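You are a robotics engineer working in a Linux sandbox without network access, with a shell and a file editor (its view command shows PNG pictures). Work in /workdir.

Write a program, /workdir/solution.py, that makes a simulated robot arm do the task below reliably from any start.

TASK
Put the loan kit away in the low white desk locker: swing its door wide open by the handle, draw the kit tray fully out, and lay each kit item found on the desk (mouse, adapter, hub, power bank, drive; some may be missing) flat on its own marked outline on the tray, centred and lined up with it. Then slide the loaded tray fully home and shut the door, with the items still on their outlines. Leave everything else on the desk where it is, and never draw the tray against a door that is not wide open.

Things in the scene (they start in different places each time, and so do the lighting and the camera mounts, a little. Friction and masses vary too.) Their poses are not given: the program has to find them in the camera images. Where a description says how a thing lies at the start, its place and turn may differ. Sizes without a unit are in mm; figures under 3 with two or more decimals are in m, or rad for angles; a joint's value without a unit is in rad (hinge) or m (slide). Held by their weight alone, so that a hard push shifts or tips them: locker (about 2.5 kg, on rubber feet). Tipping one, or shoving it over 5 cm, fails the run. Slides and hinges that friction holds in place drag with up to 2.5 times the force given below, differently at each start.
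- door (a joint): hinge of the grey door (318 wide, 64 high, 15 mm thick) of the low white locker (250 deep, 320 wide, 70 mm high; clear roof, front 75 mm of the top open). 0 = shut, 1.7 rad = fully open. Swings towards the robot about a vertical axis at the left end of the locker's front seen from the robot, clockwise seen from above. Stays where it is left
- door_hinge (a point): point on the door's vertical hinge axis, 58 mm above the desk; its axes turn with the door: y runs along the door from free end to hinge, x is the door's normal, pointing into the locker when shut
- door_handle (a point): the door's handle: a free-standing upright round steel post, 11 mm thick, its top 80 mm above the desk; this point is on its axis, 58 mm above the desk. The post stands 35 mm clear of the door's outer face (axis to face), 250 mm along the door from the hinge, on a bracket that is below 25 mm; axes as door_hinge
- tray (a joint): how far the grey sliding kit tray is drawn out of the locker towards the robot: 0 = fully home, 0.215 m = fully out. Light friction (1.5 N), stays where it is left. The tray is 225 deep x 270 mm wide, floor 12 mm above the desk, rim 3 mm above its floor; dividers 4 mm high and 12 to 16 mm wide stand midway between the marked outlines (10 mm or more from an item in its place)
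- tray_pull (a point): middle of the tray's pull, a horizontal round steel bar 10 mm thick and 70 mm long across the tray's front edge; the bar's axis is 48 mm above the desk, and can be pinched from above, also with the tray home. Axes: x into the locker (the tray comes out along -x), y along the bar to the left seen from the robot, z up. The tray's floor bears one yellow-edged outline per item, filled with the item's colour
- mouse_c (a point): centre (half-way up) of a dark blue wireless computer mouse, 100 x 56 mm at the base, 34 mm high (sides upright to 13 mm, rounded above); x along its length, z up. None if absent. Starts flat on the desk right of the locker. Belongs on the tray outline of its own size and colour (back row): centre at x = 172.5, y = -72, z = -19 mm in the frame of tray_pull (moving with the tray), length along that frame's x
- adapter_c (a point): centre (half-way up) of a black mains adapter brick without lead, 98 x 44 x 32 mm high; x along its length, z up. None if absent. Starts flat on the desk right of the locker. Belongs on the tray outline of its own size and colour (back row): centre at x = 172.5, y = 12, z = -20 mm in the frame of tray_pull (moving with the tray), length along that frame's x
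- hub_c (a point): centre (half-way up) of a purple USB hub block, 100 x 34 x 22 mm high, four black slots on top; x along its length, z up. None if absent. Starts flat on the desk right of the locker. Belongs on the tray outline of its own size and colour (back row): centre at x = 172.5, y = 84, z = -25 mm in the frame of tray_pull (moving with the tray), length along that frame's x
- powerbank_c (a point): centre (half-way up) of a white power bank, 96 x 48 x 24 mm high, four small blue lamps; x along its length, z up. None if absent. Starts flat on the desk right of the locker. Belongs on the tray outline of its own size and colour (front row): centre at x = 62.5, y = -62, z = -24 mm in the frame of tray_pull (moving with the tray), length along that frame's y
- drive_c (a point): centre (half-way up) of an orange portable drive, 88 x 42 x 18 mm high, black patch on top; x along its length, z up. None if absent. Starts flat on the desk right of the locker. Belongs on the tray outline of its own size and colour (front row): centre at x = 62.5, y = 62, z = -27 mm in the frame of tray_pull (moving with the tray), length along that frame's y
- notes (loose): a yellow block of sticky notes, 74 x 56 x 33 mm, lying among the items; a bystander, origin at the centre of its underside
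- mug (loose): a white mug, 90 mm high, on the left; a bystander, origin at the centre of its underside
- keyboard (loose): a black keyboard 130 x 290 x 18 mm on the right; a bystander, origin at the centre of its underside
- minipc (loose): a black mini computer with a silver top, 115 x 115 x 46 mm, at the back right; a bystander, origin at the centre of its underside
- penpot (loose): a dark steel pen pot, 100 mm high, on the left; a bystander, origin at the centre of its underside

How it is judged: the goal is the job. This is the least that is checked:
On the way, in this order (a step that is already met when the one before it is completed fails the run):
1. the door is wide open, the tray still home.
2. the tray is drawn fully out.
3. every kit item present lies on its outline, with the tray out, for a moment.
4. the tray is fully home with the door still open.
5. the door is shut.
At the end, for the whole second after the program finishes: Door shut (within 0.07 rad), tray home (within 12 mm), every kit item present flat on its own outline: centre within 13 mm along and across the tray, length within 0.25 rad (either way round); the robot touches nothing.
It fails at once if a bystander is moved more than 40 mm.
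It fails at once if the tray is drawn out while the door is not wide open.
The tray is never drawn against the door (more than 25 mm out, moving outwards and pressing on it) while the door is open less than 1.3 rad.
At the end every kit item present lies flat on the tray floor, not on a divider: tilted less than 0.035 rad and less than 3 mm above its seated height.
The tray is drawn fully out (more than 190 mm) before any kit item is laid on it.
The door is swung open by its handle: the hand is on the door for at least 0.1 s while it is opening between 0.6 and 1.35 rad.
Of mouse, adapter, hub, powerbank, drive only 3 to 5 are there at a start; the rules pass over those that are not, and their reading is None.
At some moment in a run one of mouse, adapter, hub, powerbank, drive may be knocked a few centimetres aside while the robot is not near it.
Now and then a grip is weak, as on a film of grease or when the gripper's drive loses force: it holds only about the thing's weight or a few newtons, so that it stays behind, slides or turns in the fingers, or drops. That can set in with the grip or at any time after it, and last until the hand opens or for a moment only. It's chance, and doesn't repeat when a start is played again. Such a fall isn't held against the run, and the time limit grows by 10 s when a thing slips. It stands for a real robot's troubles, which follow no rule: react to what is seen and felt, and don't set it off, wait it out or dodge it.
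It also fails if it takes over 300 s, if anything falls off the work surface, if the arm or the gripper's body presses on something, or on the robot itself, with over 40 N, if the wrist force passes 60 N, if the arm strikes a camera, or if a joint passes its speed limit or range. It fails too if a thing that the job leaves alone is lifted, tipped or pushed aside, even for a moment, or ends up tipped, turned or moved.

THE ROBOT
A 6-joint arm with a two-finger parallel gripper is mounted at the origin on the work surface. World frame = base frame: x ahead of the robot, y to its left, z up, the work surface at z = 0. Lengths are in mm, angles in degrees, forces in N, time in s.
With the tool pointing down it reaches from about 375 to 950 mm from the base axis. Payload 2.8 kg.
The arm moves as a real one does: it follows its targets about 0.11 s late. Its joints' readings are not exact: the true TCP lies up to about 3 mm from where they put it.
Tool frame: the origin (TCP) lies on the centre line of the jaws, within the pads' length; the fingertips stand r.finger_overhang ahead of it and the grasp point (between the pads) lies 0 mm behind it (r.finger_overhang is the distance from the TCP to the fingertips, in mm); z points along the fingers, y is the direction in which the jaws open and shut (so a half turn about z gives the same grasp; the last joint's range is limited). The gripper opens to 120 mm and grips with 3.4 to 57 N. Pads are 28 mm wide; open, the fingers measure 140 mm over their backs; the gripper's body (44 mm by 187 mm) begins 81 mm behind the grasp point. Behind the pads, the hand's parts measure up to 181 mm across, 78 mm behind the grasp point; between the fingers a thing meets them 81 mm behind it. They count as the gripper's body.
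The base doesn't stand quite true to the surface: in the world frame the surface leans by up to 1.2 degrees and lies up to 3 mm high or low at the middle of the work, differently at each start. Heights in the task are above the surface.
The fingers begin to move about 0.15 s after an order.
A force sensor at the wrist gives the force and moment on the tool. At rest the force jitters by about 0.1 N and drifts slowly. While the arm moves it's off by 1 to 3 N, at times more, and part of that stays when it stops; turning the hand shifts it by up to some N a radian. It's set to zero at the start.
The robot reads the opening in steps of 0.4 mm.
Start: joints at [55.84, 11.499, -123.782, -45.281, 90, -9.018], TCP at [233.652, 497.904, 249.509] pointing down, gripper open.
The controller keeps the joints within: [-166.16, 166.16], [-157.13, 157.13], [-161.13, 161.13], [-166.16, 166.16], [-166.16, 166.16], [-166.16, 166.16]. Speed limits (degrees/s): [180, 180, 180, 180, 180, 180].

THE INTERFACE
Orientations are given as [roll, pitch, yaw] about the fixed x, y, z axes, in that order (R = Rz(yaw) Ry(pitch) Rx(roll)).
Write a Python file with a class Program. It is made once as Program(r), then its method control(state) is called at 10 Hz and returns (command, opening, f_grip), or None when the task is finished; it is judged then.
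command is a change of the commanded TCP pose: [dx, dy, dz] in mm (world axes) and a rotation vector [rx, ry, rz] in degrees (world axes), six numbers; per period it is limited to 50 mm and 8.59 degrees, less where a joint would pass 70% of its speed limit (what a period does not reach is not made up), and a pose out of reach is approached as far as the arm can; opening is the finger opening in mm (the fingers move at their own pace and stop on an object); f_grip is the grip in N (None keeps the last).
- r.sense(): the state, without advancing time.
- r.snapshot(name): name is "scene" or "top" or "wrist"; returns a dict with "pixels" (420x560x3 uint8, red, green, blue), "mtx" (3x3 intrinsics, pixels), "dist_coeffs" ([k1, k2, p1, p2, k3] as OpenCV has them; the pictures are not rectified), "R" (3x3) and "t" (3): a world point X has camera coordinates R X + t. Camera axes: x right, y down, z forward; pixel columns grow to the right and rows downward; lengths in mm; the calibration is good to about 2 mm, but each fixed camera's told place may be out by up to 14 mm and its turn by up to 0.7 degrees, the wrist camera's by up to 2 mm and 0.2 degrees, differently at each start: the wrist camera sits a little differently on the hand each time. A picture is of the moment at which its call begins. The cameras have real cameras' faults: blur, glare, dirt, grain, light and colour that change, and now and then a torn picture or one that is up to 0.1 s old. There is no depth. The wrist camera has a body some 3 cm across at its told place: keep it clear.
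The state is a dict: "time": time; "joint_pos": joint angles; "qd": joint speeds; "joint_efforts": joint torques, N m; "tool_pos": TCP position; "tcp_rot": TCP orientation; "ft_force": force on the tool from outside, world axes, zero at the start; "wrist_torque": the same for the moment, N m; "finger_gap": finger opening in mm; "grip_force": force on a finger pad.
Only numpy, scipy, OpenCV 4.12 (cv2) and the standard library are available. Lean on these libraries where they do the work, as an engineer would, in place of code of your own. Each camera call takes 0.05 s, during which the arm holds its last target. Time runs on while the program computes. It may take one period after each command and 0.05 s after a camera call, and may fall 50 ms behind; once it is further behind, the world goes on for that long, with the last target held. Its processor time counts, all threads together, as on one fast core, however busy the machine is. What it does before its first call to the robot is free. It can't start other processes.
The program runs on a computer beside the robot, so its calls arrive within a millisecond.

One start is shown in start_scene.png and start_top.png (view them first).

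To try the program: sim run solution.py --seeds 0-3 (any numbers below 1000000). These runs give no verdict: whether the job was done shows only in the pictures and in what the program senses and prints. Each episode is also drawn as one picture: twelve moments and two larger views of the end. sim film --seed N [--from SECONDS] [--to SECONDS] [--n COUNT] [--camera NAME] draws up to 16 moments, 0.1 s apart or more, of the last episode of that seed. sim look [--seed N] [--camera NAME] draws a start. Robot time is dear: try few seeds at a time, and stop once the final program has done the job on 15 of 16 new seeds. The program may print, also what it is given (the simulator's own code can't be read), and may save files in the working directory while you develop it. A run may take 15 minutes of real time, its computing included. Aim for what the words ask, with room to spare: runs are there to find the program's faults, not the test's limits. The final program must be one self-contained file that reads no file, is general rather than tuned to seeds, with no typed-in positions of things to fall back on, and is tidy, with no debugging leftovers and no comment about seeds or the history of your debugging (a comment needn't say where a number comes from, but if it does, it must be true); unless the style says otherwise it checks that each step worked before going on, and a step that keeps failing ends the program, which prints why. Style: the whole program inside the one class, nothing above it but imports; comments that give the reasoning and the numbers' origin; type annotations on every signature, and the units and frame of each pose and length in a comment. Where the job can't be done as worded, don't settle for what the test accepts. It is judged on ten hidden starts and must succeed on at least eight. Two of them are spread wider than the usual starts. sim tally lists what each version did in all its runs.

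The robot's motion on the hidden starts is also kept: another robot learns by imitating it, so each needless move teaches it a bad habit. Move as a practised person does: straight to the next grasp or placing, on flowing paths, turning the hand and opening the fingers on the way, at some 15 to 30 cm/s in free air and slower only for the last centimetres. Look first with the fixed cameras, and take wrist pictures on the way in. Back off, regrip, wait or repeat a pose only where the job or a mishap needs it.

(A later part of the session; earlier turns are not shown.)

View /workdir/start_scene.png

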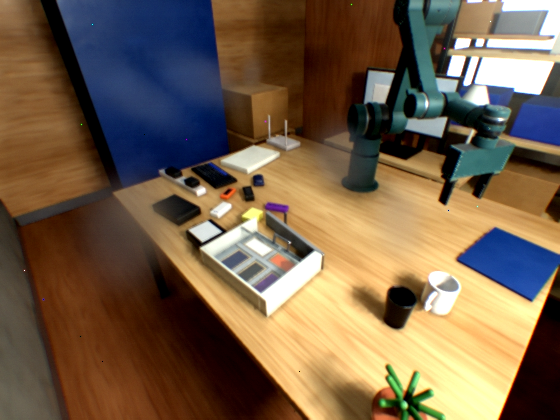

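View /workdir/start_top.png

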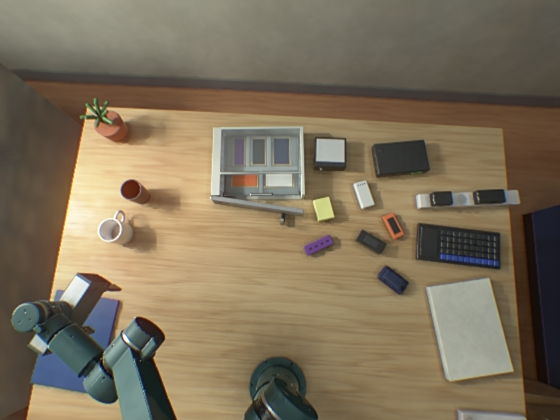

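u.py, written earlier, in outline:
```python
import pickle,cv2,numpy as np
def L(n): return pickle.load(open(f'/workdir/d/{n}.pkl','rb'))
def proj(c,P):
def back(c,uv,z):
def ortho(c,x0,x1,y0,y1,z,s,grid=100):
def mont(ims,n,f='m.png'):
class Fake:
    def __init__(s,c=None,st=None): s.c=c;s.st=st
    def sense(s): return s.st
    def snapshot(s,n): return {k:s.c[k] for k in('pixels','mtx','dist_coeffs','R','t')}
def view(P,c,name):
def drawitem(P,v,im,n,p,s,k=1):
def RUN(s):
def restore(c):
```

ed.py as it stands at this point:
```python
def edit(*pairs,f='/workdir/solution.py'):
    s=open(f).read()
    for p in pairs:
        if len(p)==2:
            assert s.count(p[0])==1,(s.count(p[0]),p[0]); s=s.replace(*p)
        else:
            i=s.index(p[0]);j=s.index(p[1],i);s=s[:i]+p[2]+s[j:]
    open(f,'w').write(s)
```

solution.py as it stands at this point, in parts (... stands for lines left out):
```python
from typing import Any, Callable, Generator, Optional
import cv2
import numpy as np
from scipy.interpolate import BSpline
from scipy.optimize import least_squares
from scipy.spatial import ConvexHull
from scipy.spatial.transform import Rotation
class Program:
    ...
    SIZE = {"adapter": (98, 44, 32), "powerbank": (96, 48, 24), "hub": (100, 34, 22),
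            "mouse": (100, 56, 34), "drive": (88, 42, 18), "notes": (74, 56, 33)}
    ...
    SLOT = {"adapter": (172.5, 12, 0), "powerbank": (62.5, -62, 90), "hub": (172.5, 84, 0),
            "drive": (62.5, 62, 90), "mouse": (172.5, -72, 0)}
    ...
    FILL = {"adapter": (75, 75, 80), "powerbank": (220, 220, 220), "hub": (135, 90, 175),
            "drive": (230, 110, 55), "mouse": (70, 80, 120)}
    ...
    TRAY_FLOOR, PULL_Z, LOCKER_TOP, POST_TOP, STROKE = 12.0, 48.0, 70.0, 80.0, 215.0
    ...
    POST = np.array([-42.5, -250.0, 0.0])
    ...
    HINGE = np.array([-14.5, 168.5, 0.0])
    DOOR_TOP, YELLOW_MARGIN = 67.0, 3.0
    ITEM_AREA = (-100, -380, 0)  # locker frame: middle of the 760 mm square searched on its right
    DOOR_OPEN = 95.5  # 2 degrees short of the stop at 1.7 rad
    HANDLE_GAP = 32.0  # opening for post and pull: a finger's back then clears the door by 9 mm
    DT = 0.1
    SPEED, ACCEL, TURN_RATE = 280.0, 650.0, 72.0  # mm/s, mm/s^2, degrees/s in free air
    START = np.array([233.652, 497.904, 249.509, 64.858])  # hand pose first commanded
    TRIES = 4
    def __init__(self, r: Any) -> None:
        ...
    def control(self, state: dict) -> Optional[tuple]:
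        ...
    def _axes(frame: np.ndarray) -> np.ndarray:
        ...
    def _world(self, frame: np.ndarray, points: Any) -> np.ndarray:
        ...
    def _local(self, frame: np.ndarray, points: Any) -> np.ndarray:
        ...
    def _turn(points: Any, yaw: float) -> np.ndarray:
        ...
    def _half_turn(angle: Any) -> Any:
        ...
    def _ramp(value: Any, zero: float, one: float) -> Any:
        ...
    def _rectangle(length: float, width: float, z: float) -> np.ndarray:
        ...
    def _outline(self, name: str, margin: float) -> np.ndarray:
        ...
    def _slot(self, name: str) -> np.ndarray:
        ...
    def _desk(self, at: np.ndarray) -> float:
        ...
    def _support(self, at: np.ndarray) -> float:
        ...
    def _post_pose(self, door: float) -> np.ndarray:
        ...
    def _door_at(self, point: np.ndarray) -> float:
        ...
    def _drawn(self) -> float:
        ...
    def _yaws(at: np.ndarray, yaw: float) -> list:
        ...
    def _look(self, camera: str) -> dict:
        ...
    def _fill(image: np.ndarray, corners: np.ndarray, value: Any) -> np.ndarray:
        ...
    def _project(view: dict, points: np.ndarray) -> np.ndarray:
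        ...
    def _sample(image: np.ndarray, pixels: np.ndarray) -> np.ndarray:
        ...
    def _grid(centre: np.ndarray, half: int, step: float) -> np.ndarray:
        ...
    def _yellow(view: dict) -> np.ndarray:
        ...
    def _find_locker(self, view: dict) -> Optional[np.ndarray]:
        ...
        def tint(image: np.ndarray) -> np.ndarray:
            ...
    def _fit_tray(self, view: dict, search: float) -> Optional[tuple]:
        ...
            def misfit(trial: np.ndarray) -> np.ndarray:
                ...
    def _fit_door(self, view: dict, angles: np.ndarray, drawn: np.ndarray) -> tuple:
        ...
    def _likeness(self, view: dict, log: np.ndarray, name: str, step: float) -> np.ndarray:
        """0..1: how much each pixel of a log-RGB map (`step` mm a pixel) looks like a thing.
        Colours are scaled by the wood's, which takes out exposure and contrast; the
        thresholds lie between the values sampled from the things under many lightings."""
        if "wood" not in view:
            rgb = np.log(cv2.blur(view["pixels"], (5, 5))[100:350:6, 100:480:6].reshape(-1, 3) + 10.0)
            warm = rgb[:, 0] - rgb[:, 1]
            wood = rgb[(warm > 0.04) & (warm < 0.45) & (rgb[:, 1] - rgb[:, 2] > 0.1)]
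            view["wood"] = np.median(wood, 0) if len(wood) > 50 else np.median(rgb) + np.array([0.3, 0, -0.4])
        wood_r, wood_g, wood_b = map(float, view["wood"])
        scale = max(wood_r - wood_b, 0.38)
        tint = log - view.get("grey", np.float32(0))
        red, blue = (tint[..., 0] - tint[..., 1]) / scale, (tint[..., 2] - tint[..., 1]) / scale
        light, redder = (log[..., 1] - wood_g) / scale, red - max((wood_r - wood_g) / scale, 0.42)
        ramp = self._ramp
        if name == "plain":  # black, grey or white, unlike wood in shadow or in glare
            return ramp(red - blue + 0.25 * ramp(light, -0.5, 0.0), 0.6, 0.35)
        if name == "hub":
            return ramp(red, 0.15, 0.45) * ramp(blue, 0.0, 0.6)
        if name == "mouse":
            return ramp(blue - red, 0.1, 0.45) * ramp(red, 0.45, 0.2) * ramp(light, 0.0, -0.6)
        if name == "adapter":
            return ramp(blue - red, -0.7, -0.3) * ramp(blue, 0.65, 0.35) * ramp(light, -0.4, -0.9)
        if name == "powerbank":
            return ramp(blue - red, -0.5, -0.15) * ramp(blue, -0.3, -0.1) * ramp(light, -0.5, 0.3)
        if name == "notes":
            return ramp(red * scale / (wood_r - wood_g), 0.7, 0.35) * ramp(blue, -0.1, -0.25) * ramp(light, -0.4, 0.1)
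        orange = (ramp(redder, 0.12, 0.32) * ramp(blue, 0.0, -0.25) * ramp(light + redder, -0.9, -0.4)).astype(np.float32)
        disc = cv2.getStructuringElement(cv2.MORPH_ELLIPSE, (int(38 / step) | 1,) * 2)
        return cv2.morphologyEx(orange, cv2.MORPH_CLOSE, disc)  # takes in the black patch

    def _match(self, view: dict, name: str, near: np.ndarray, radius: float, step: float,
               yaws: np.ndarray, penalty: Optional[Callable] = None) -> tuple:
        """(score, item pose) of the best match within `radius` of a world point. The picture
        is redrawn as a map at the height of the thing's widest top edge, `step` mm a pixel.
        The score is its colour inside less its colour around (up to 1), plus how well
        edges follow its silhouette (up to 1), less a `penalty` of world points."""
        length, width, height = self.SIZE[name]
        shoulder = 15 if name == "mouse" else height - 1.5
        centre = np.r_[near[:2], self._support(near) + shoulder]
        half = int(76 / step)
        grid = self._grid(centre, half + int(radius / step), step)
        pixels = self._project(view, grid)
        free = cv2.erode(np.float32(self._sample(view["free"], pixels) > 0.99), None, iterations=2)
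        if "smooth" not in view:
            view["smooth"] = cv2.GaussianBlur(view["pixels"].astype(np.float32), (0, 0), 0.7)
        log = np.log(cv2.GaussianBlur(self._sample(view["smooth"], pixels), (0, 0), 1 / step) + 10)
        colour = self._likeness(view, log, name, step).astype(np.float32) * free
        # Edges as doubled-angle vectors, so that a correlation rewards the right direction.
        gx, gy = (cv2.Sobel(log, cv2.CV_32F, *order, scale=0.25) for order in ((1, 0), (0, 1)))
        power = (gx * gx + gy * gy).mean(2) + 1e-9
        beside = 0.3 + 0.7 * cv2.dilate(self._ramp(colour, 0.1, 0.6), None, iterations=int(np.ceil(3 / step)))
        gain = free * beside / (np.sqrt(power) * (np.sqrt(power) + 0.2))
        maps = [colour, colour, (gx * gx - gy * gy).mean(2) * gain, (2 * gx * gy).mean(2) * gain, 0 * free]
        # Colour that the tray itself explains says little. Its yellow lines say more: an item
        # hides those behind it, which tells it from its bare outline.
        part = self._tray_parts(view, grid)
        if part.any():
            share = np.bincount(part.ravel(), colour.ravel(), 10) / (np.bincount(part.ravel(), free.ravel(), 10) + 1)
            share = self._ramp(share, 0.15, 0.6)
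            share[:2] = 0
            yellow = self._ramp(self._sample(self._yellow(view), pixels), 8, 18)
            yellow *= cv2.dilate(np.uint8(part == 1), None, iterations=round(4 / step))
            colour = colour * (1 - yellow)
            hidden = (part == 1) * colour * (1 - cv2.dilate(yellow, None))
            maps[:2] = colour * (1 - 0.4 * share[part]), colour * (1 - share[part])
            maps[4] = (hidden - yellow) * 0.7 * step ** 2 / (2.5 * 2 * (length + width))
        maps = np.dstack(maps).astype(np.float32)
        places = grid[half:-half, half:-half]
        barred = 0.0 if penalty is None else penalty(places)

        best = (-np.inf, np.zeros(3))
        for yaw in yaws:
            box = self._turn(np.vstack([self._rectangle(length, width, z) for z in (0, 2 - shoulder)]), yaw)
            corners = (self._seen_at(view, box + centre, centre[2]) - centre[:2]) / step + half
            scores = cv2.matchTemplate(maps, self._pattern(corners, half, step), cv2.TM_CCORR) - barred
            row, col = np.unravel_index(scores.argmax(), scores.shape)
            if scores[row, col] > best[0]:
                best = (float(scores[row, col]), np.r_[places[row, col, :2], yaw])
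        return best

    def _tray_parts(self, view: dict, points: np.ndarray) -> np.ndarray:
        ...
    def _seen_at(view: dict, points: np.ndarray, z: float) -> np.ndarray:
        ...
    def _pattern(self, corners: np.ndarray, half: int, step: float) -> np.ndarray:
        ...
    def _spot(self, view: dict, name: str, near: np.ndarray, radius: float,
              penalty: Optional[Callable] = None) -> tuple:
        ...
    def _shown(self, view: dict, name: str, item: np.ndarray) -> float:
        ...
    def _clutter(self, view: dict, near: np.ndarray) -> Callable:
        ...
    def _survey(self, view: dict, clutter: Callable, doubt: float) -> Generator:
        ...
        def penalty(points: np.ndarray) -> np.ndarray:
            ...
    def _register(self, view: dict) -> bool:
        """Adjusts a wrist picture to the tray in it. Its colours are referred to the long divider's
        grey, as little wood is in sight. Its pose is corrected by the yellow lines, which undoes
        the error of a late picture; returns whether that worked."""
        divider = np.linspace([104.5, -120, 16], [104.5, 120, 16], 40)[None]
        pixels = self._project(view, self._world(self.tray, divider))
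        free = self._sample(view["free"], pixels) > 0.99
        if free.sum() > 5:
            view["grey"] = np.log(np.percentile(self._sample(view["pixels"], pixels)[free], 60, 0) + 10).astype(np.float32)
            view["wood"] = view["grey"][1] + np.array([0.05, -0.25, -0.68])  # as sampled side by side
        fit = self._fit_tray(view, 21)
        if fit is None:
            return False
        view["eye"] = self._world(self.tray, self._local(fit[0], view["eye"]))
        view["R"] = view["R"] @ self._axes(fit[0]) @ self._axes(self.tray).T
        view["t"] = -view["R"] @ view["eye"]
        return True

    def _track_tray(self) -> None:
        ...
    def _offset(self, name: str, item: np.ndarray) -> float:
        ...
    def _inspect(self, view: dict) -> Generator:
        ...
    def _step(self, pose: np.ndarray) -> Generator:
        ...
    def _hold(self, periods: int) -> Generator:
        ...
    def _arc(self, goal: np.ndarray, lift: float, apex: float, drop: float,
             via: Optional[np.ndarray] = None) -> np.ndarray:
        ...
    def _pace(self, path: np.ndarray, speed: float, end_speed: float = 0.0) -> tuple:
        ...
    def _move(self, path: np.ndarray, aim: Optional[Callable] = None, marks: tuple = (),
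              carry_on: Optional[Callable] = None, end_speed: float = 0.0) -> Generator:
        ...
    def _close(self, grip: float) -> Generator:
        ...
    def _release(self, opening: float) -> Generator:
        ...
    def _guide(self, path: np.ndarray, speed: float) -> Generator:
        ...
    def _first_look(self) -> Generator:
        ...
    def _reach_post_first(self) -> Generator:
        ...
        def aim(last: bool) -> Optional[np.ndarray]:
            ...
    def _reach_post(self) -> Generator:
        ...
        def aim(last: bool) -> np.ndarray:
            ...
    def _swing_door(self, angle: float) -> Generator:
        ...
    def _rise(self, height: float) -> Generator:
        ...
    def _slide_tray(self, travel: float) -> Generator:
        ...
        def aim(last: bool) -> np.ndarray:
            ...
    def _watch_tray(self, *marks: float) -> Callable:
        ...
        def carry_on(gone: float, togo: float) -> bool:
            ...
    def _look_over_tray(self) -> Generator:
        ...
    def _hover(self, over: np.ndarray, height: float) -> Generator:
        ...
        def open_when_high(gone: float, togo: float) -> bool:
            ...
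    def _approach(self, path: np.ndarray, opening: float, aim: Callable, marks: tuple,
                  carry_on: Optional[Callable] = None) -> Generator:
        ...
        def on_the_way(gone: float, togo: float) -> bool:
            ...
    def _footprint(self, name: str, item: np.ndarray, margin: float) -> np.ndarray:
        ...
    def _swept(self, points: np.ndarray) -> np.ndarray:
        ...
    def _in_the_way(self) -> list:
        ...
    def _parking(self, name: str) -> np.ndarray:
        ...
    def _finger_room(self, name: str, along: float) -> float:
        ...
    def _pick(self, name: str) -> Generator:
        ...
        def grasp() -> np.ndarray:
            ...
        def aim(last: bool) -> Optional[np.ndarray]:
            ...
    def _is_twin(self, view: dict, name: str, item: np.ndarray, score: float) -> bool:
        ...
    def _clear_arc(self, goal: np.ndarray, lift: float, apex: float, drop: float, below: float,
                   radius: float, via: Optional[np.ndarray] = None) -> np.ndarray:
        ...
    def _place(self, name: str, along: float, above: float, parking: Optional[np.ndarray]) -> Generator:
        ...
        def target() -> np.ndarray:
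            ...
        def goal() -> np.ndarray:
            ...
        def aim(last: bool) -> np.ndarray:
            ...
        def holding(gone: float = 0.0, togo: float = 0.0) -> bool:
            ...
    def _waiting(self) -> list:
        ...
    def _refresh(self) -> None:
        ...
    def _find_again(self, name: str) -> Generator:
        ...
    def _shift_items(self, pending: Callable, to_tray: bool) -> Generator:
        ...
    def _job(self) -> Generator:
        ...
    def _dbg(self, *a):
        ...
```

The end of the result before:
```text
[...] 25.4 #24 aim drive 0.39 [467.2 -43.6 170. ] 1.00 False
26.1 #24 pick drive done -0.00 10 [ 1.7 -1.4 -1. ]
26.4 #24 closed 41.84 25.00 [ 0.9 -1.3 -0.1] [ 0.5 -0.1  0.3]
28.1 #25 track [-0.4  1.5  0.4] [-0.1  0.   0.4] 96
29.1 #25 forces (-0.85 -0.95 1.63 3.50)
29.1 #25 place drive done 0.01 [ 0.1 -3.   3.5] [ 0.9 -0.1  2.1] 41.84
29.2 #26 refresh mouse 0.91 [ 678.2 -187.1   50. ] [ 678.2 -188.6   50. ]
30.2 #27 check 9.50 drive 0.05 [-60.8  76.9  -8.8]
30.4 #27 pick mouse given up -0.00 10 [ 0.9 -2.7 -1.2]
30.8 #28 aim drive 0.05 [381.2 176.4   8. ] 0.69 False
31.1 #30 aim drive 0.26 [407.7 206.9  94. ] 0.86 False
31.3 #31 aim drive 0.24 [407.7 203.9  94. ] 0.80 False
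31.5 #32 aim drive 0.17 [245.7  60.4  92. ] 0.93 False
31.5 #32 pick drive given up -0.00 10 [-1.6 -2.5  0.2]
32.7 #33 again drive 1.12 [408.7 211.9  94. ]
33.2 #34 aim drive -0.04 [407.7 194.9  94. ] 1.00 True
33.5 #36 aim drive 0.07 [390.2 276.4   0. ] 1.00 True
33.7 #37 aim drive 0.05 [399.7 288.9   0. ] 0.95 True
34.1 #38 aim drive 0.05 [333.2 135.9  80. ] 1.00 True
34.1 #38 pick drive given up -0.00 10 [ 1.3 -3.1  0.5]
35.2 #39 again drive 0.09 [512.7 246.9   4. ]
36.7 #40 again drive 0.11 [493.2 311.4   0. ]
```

```bash
cd /workdir; python3 -c "
from u import *
show(0,[14,16,18,27,39,40])
V=RUN(0)['V']
for i in (16,18,27,39):
  P,v=restore(V[i]);p=P.items['drive'] if i<20 else P._slot('drive')
  if i>20:P._register(v)
  P._spot(v,'drive',p,20)
  pts=P._turn([[0,17,18],[0,-17,18],[38,0,18],[-38,0,18],[0,0,18]],p[2])+[p[0]+5*(i<20),p[1]-5*(i<20),P._support(p)]
  print(np.exp(v['wood'])-10,np.exp(v.get('grey',0))-10,P._sample(v['pixels'],P._project(v,pts[None])).tolist())
"
```

View /workdir/m.png

```text
[252.  193.5 130. ] -9.0 [[[254, 197, 121], [255, 249, 165], [254, 204, 122], [252, 211, 136], [101, 103, 101]]]
[242. 181. 121.] -9.0 [[[254, 200, 121], [252, 226, 144], [253, 203, 107], [253, 198, 119], [83, 84, 82]]]
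[268.59 196.38 124.25] [255. 255. 255.] [[[254, 224, 135], [255, 240, 151], [253, 248, 173], [253, 234, 147], [149, 145, 144]]]
[268.59 196.38 124.25] [255. 255. 255.] [[[254, 249, 154], [251, 255, 163], [255, 255, 182], [253, 255, 171], [157, 153, 152]]]
```

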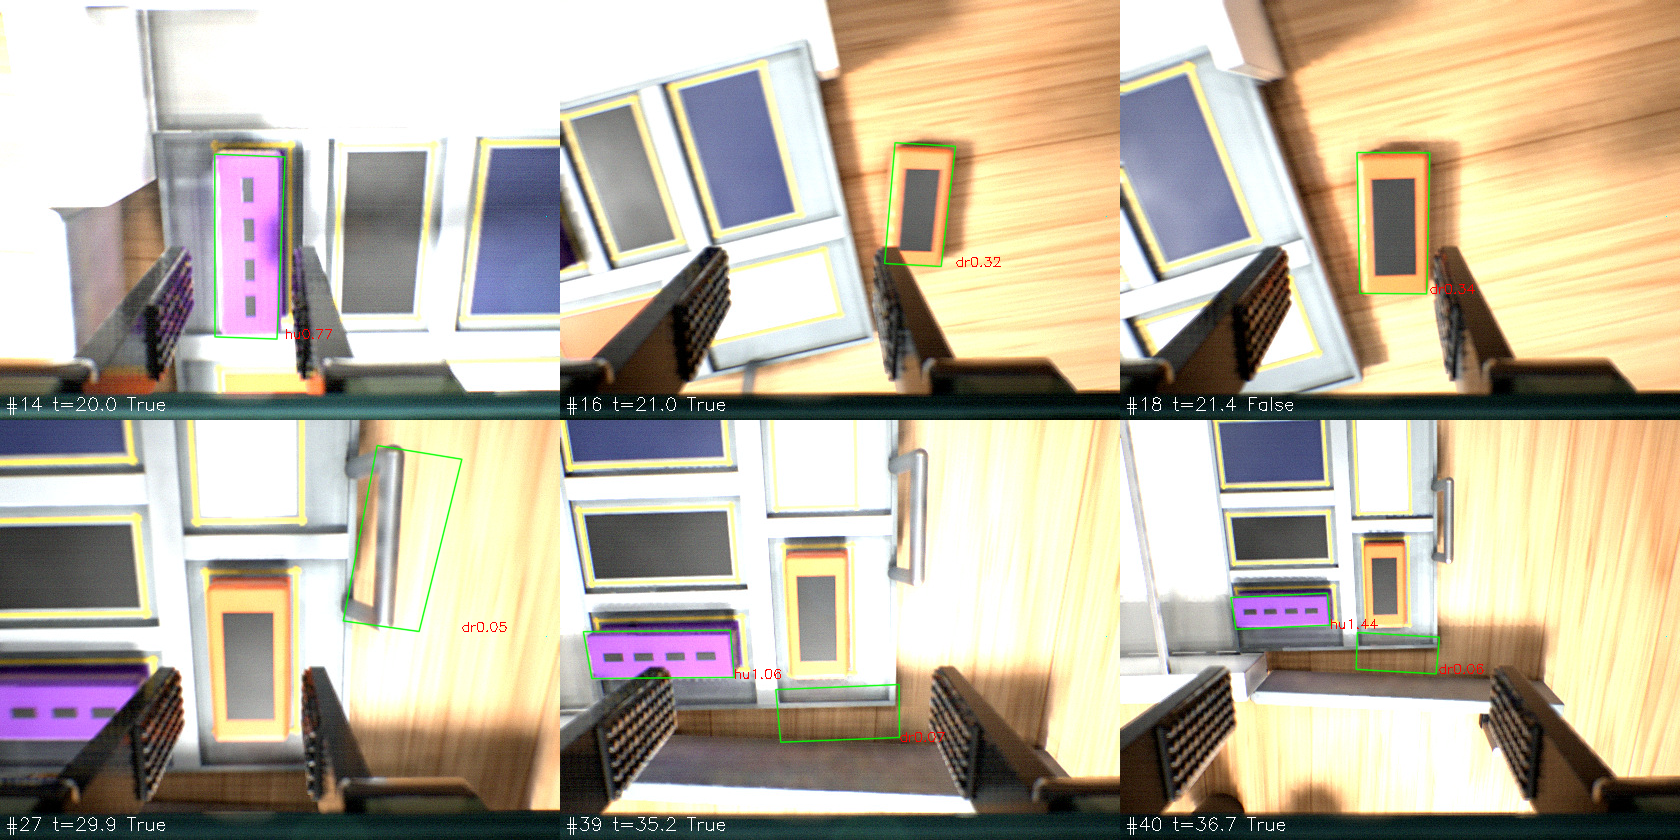

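```bash
cd /workdir; python3 - <<'E'
from ed import edit
edit(
('''        return cv2.morphologyEx(orange, cv2.MORPH_CLOSE, disc)  # takes in the black patch
''','''        orange = cv2.morphologyEx(orange, cv2.MORPH_CLOSE, disc)  # takes in the black patch
        # Overexposed, orange clips to the colour of wood. The patch, some 60 x 26 mm and ringed
        # by warm colour, still shows, and the drive is painted around it.
        if step * view["mtx"][0, 0] > view["eye"][2]:  # only where the picture is finer than the map
            cold = np.uint8((red - blue < 0.35) & (blue < 0.5))
            for contour in cv2.findContours(cold, cv2.RETR_LIST, cv2.CHAIN_APPROX_SIMPLE)[0]:
                centre, sides, angle = cv2.minAreaRect(contour)
                short, long = (np.sort(sides) + 1) * step
                solid = -cv2.contourArea(contour, True) > 0.7 * sides[0] * sides[1]
                if solid and 18 < short < 33 and 50 < long < 70:
                    size = np.array(self.SIZE[name][:2])[::1 if sides[0] > sides[1] else -1] / step - 1
                    self._fill(orange, cv2.boxPoints((centre, tuple(size), angle)), 1)
        return orange
'''),
('''            colour = colour * (1 - yellow)
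''','''            if name == "drive":  # its rim can pass for a line
                yellow *= 1 - colour
            colour = colour * (1 - yellow)
'''),
('ramp(red, 0.15, 0.45) * ramp(blue, 0.0, 0.6)','ramp(red, 0.12, 0.38) * ramp(blue, 0.05, 0.45)'),
('''            view["wood"] = view["grey"][1] + np.array([0.05, -0.25, -0.68])  # as sampled side by side
''','''            # Wood as sampled beside that grey, in ordinary pictures and where the grey is clipped.
            clipped = view["grey"][1] > np.log(258)
            view["wood"] = view["grey"][1] + np.array([0.15, -0.1, -0.42] if clipped else [0.05, -0.25, -0.68])
'''))
E
cat > t3.py <<'E'
from u import *
from scipy.spatial.transform import Rotation as Ro
for s in (0,1):
  D=RUN(s);V=D['V'];T=np.array([l[0]['time'] for l in D['L']]);out={}
  for tau in (0,.015,.03,.045):
    A=[];B=[]
    for i,c in enumerate(V):
        if c['cam']!='wrist':continue
        P,v=restore(c);st=c['st'];k=np.searchsorted(T,st['time']-.06)-1;pr=D['L'][k][0];f=tau/(st['time']-pr['time'])
        R1=Ro.from_euler('xyz',st['tcp_rot'],degrees=True);dR=Ro.from_rotvec((Ro.from_euler('xyz',pr['tcp_rot'],degrees=True)*R1.inv()).as_rotvec()*f).as_matrix()
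        v['eye']=dR@(v['eye']-st['tool_pos'])+st['tool_pos']+f*(pr['tool_pos']-st['tool_pos']);v['R']=v['R']@dR.T;v['t']=-v['R']@v['eye']
        if i>5 and P._drawn()<200: continue
        r=P._fit_tray(v,21)
        if r and r[1]>60:(A if i<6 else B).append(np.r_[P._world(r[0],[100,0,0]),r[0][3:]])
    print(s,tau,np.mean(A,0),np.std(A,0),len(B),np.median(B,0),np.mean(abs(B-np.median(B,0)),0))
E
python3 t3.py
cat > t4.py <<'E'
from u import *
for s,idx,gains in ((0,[14,16,18,27,39,40],[1]),(1,[12,18,21,34,39,17,24,38,45,60,66,84],[.6,1,1.6,2.2,2.8])):
  V=RUN(s)['V']
  for i in idx:
    for g in gains:
        c=dict(V[i]);c['pixels']=np.uint8(np.clip((c['pixels']+28.)*g-28,0,255));P,v=restore(c)
        reg=P._support(P.pose)>P._desk(P.pose) and P._register(v);o=''
        for k,p in P.items.items():
            if k!='notes' and P._shown(v,k,p)>.7:
                if k in P.placed:p=P._slot(k)
                sc,q=P._spot(v,k,p,65);d=P._turn(q-p,-p[2]);o+=f' | {k[:2]} {sc:.2f} {d[0]:.0f} {d[1]:.0f} {P._half_turn(d[2]):.0f}'
        print(s,i,g,reg,o)
E
python3 t4.py
```

```text
0 0 [659.68 162.38   5.32   0.8   -0.49   4.74] [1.   0.55 1.24 0.47 0.28 0.11] 26 [450.25 144.83   6.32   0.78  -0.47   5.35] [2.18 1.3  0.98 0.68 0.41 0.11]
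0 0.015 [658.15 164.38   6.45   0.78  -0.47   4.59] [0.62 0.81 1.63 0.47 0.26 0.14] 26 [450.5  144.49   6.48   0.77  -0.5    5.34] [2.29 1.35 1.68 0.67 0.41 0.1 ]
0 0.03 [656.62 166.38   7.58   0.76  -0.44   4.43] [0.71 1.12 2.4  0.47 0.25 0.18] 26 [450.28 144.3    6.47   0.77  -0.44   5.33] [2.93 2.19 2.66 0.67 0.4  0.15]
0 0.045 [655.09 168.38   8.72   0.74  -0.42   4.28] [1.16 1.44 3.29 0.47 0.25 0.22] 25 [449.81 143.84   6.27   0.79  -0.41   5.35] [3.67 3.1  3.49 0.64 0.39 0.22]
1 0 [694.3  238.94  -0.71   0.37   0.21  11.25] [0.98 0.95 0.96 0.2  0.2  0.09] 38 [490.94 196.48   3.    -0.08   0.68  11.86] [1.31 0.64 1.07 0.4  0.69 0.15]
1 0.015 [692.54 240.46   0.79   0.37   0.2   11.02] [0.55 1.1  1.38 0.2  0.19 0.14] 38 [491.16 195.94   2.9   -0.08   0.68  11.85] [1.85 1.67 2.42 0.4  0.68 0.31]
1 0.03 [690.76 241.98   2.3    0.37   0.2   10.8 ] [0.58 1.31 2.03 0.19 0.18 0.21] 39 [490.82 195.91   2.61  -0.09   0.66  11.85] [2.47 2.76 4.02 0.39 0.67 0.57]
1 0.045 [688.99 243.5    3.8    0.37   0.2   10.57] [1.03 1.57 2.76 0.19 0.18 0.27] 37 [491.01 195.88   2.93  -0.05   0.67  11.81] [3.25 4.08 5.25 0.35 0.65 0.86]
0 14 1 True  | hu 0.99 0 2 -3
0 16 1 True  | dr 1.12 -9 4 0
0 18 1 False  | dr 1.24 -5 5 2
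0 27 1 True  | dr 1.30 2 -2 -3
0 39 1 True  | hu 1.08 0 3 -1 | dr 1.18 -7 1 0
0 40 1 True  | hu 1.49 0 2 -1 | dr 1.15 -6 0 0
1 12 0.6 False  | ad 1.49 1 -13 2 | hu 1.57 -11 5 2 | dr 1.44 -10 -4 0
1 12 1 False  | ad 1.42 2 -14 2 | hu 1.56 -12 6 2 | dr 1.39 -9 -4 2
1 12 1.6 False  | ad 1.41 2 -14 2 | hu 1.54 -11 5 2 | dr 1.39 -10 -5 0
1 12 2.2 False  | ad 1.13 1 -13 2 | hu 1.50 -12 6 2 | dr 1.30 -10 -2 2
1 12 2.8 False  | ad 0.74 1 -13 2 | hu 1.45 -11 6 2 | dr 1.27 -11 -1 0
1 18 0.6 False  | po 1.16 3 -8 0 | mo 1.15 4 -7 2 | dr 1.46 -5 -3 2
1 18 1 False  | po 1.15 3 -8 0 | mo 1.45 4 -6 2 | dr 1.46 -5 -3 2
1 18 1.6 False  | po 1.13 3 -8 0 | mo 1.42 4 -6 2 | dr 1.37 -5 -3 2
1 18 2.2 False  | po 1.07 5 -8 0 | mo 1.39 4 -6 2 | dr 1.16 -5 -3 2
1 18 2.8 False  | po 0.66 14 -9 0 | mo 1.37 4 -6 2 | dr 1.02 -3 -3 2
1 21 0.6 False  | po 1.28 -1 3 0
1 21 1 False  | po 1.26 -1 3 0
1 21 1.6 False  | po 1.24 -1 3 0
1 21 2.2 False  | po 1.11 -1 3 0
1 21 2.8 False  | po 0.88 -1 3 0
1 34 0.6 False  | dr 1.37 -1 0 0
1 34 1 False  | dr 1.37 -1 0 2
1 34 1.6 False  | dr 1.34 -1 0 2
1 34 2.2 False  | dr 1.28 0 1 0
1 34 2.8 False  | dr 1.27 -1 2 0
1 39 0.6 False  | mo 0.54 8 -6 2
1 39 1 False  | mo 1.35 8 -8 0
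1 39 1.6 False  | mo 1.32 8 -8 0
1 39 2.2 False  | mo 1.31 8 -8 0
1 39 2.8 False  | mo 1.29 8 -8 0
1 17 0.6 True  | ad 1.46 -4 2 -1
1 17 1 True  | ad 1.44 -4 2 -1
1 17 1.6 True  | ad 1.39 -4 2 -1
1 17 2.2 True  | ad 1.39 -4 2 -1
1 17 2.8 True  | ad 1.22 -4 2 -1
1 24 0.6 True  | po 1.29 -0 0 -1
1 24 1 True  | po 1.14 -0 0 -1
1 24 1.6 True  | po 1.18 1 0 -1
1 24 2.2 True  | po 1.03 4 -0 -1
1 24 2.8 True  | po 1.06 1 -0 -1
1 38 0.6 False  | hu 1.00 2 4 -1 | dr 1.47 -1 1 1
1 38 1 False  | hu 0.95 2 4 -1 | dr 1.54 -2 1 1
1 38 1.6 False  | hu 0.92 2 4 -1 | dr 1.46 -2 1 1
1 38 2.2 False  | hu 0.60 2 4 -1 | dr 0.28 23 38 1
1 38 2.8 True  | hu 0.11 -27 72 -5 | dr 0.09 29 47 1
1 45 0.6 True  | mo 1.30 2 1 -1
1 45 1 True  | mo 1.35 2 1 -1
1 45 1.6 True  | mo 1.25 2 7 1
1 45 2.2 True  | mo 1.08 1 1 -1
1 45 2.8 True  | mo 1.12 1 1 -1
1 60 0.6 True  | ad 1.31 1 1 -1 | hu 1.33 -16 47 0 | mo 0.59 -8 3 -1
1 60 1 True  | ad 1.05 1 1 -1 | hu 1.33 -16 47 0 | mo 0.65 -8 3 -1
1 60 1.6 True  | ad 0.86 1 1 -1 | hu 1.31 -16 47 0 | mo 0.57 -8 3 -1
1 60 2.2 True  | ad 0.76 1 1 -1 | hu 1.29 -16 47 0 | mo 0.53 -8 3 -1
1 60 2.8 False  | ad 0.69 0 2 1 | hu 1.25 -17 46 2 | mo 0.57 -6 3 1
1 66 0.6 True  | ad 1.15 -3 1 -1 | hu 1.28 -15 1 -1 | mo 1.21 -8 1 1
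1 66 1 True  | ad 1.01 -3 1 -1 | hu 1.26 -15 1 -1 | mo 1.46 -7 1 1
1 66 1.6 True  | ad 0.91 -1 0 -1 | hu 1.22 -15 1 -1 | mo 1.37 -7 1 1
1 66 2.2 True  | ad 1.11 -1 0 -1 | hu 1.18 -16 3 -1 | mo 1.43 -8 1 1
1 66 2.8 True  | ad 0.82 0 0 -1 | hu 0.64 -16 2 -1 | mo 1.43 -8 1 1
1 84 0.6 True  | ad 1.31 -9 2 -1 | po 1.34 1 -0 -1 | hu 1.54 -1 1 -1 | dr 1.10 0 1 -1
1 84 1 True  | ad 1.24 2 2 1 | po 1.16 0 0 -1 | hu 1.51 0 1 -1 | dr 1.07 0 1 -1
1 84 1.6 True  | ad 1.17 2 2 1 | po 1.31 0 0 -1 | hu 1.50 0 1 -1 | dr 0.65 0 2 1
1 84 2.2 True  | ad 1.15 3 2 1 | po 1.11 0 0 -1 | hu 1.46 0 1 -1 | dr 0.03 -35 80 -23
1 84 2.8 True  | ad 0.80 -11 1 1 | po 1.01 -10 0 -1 | hu 1.33 -1 1 -1 | dr 0.03 -49 84 -15
```

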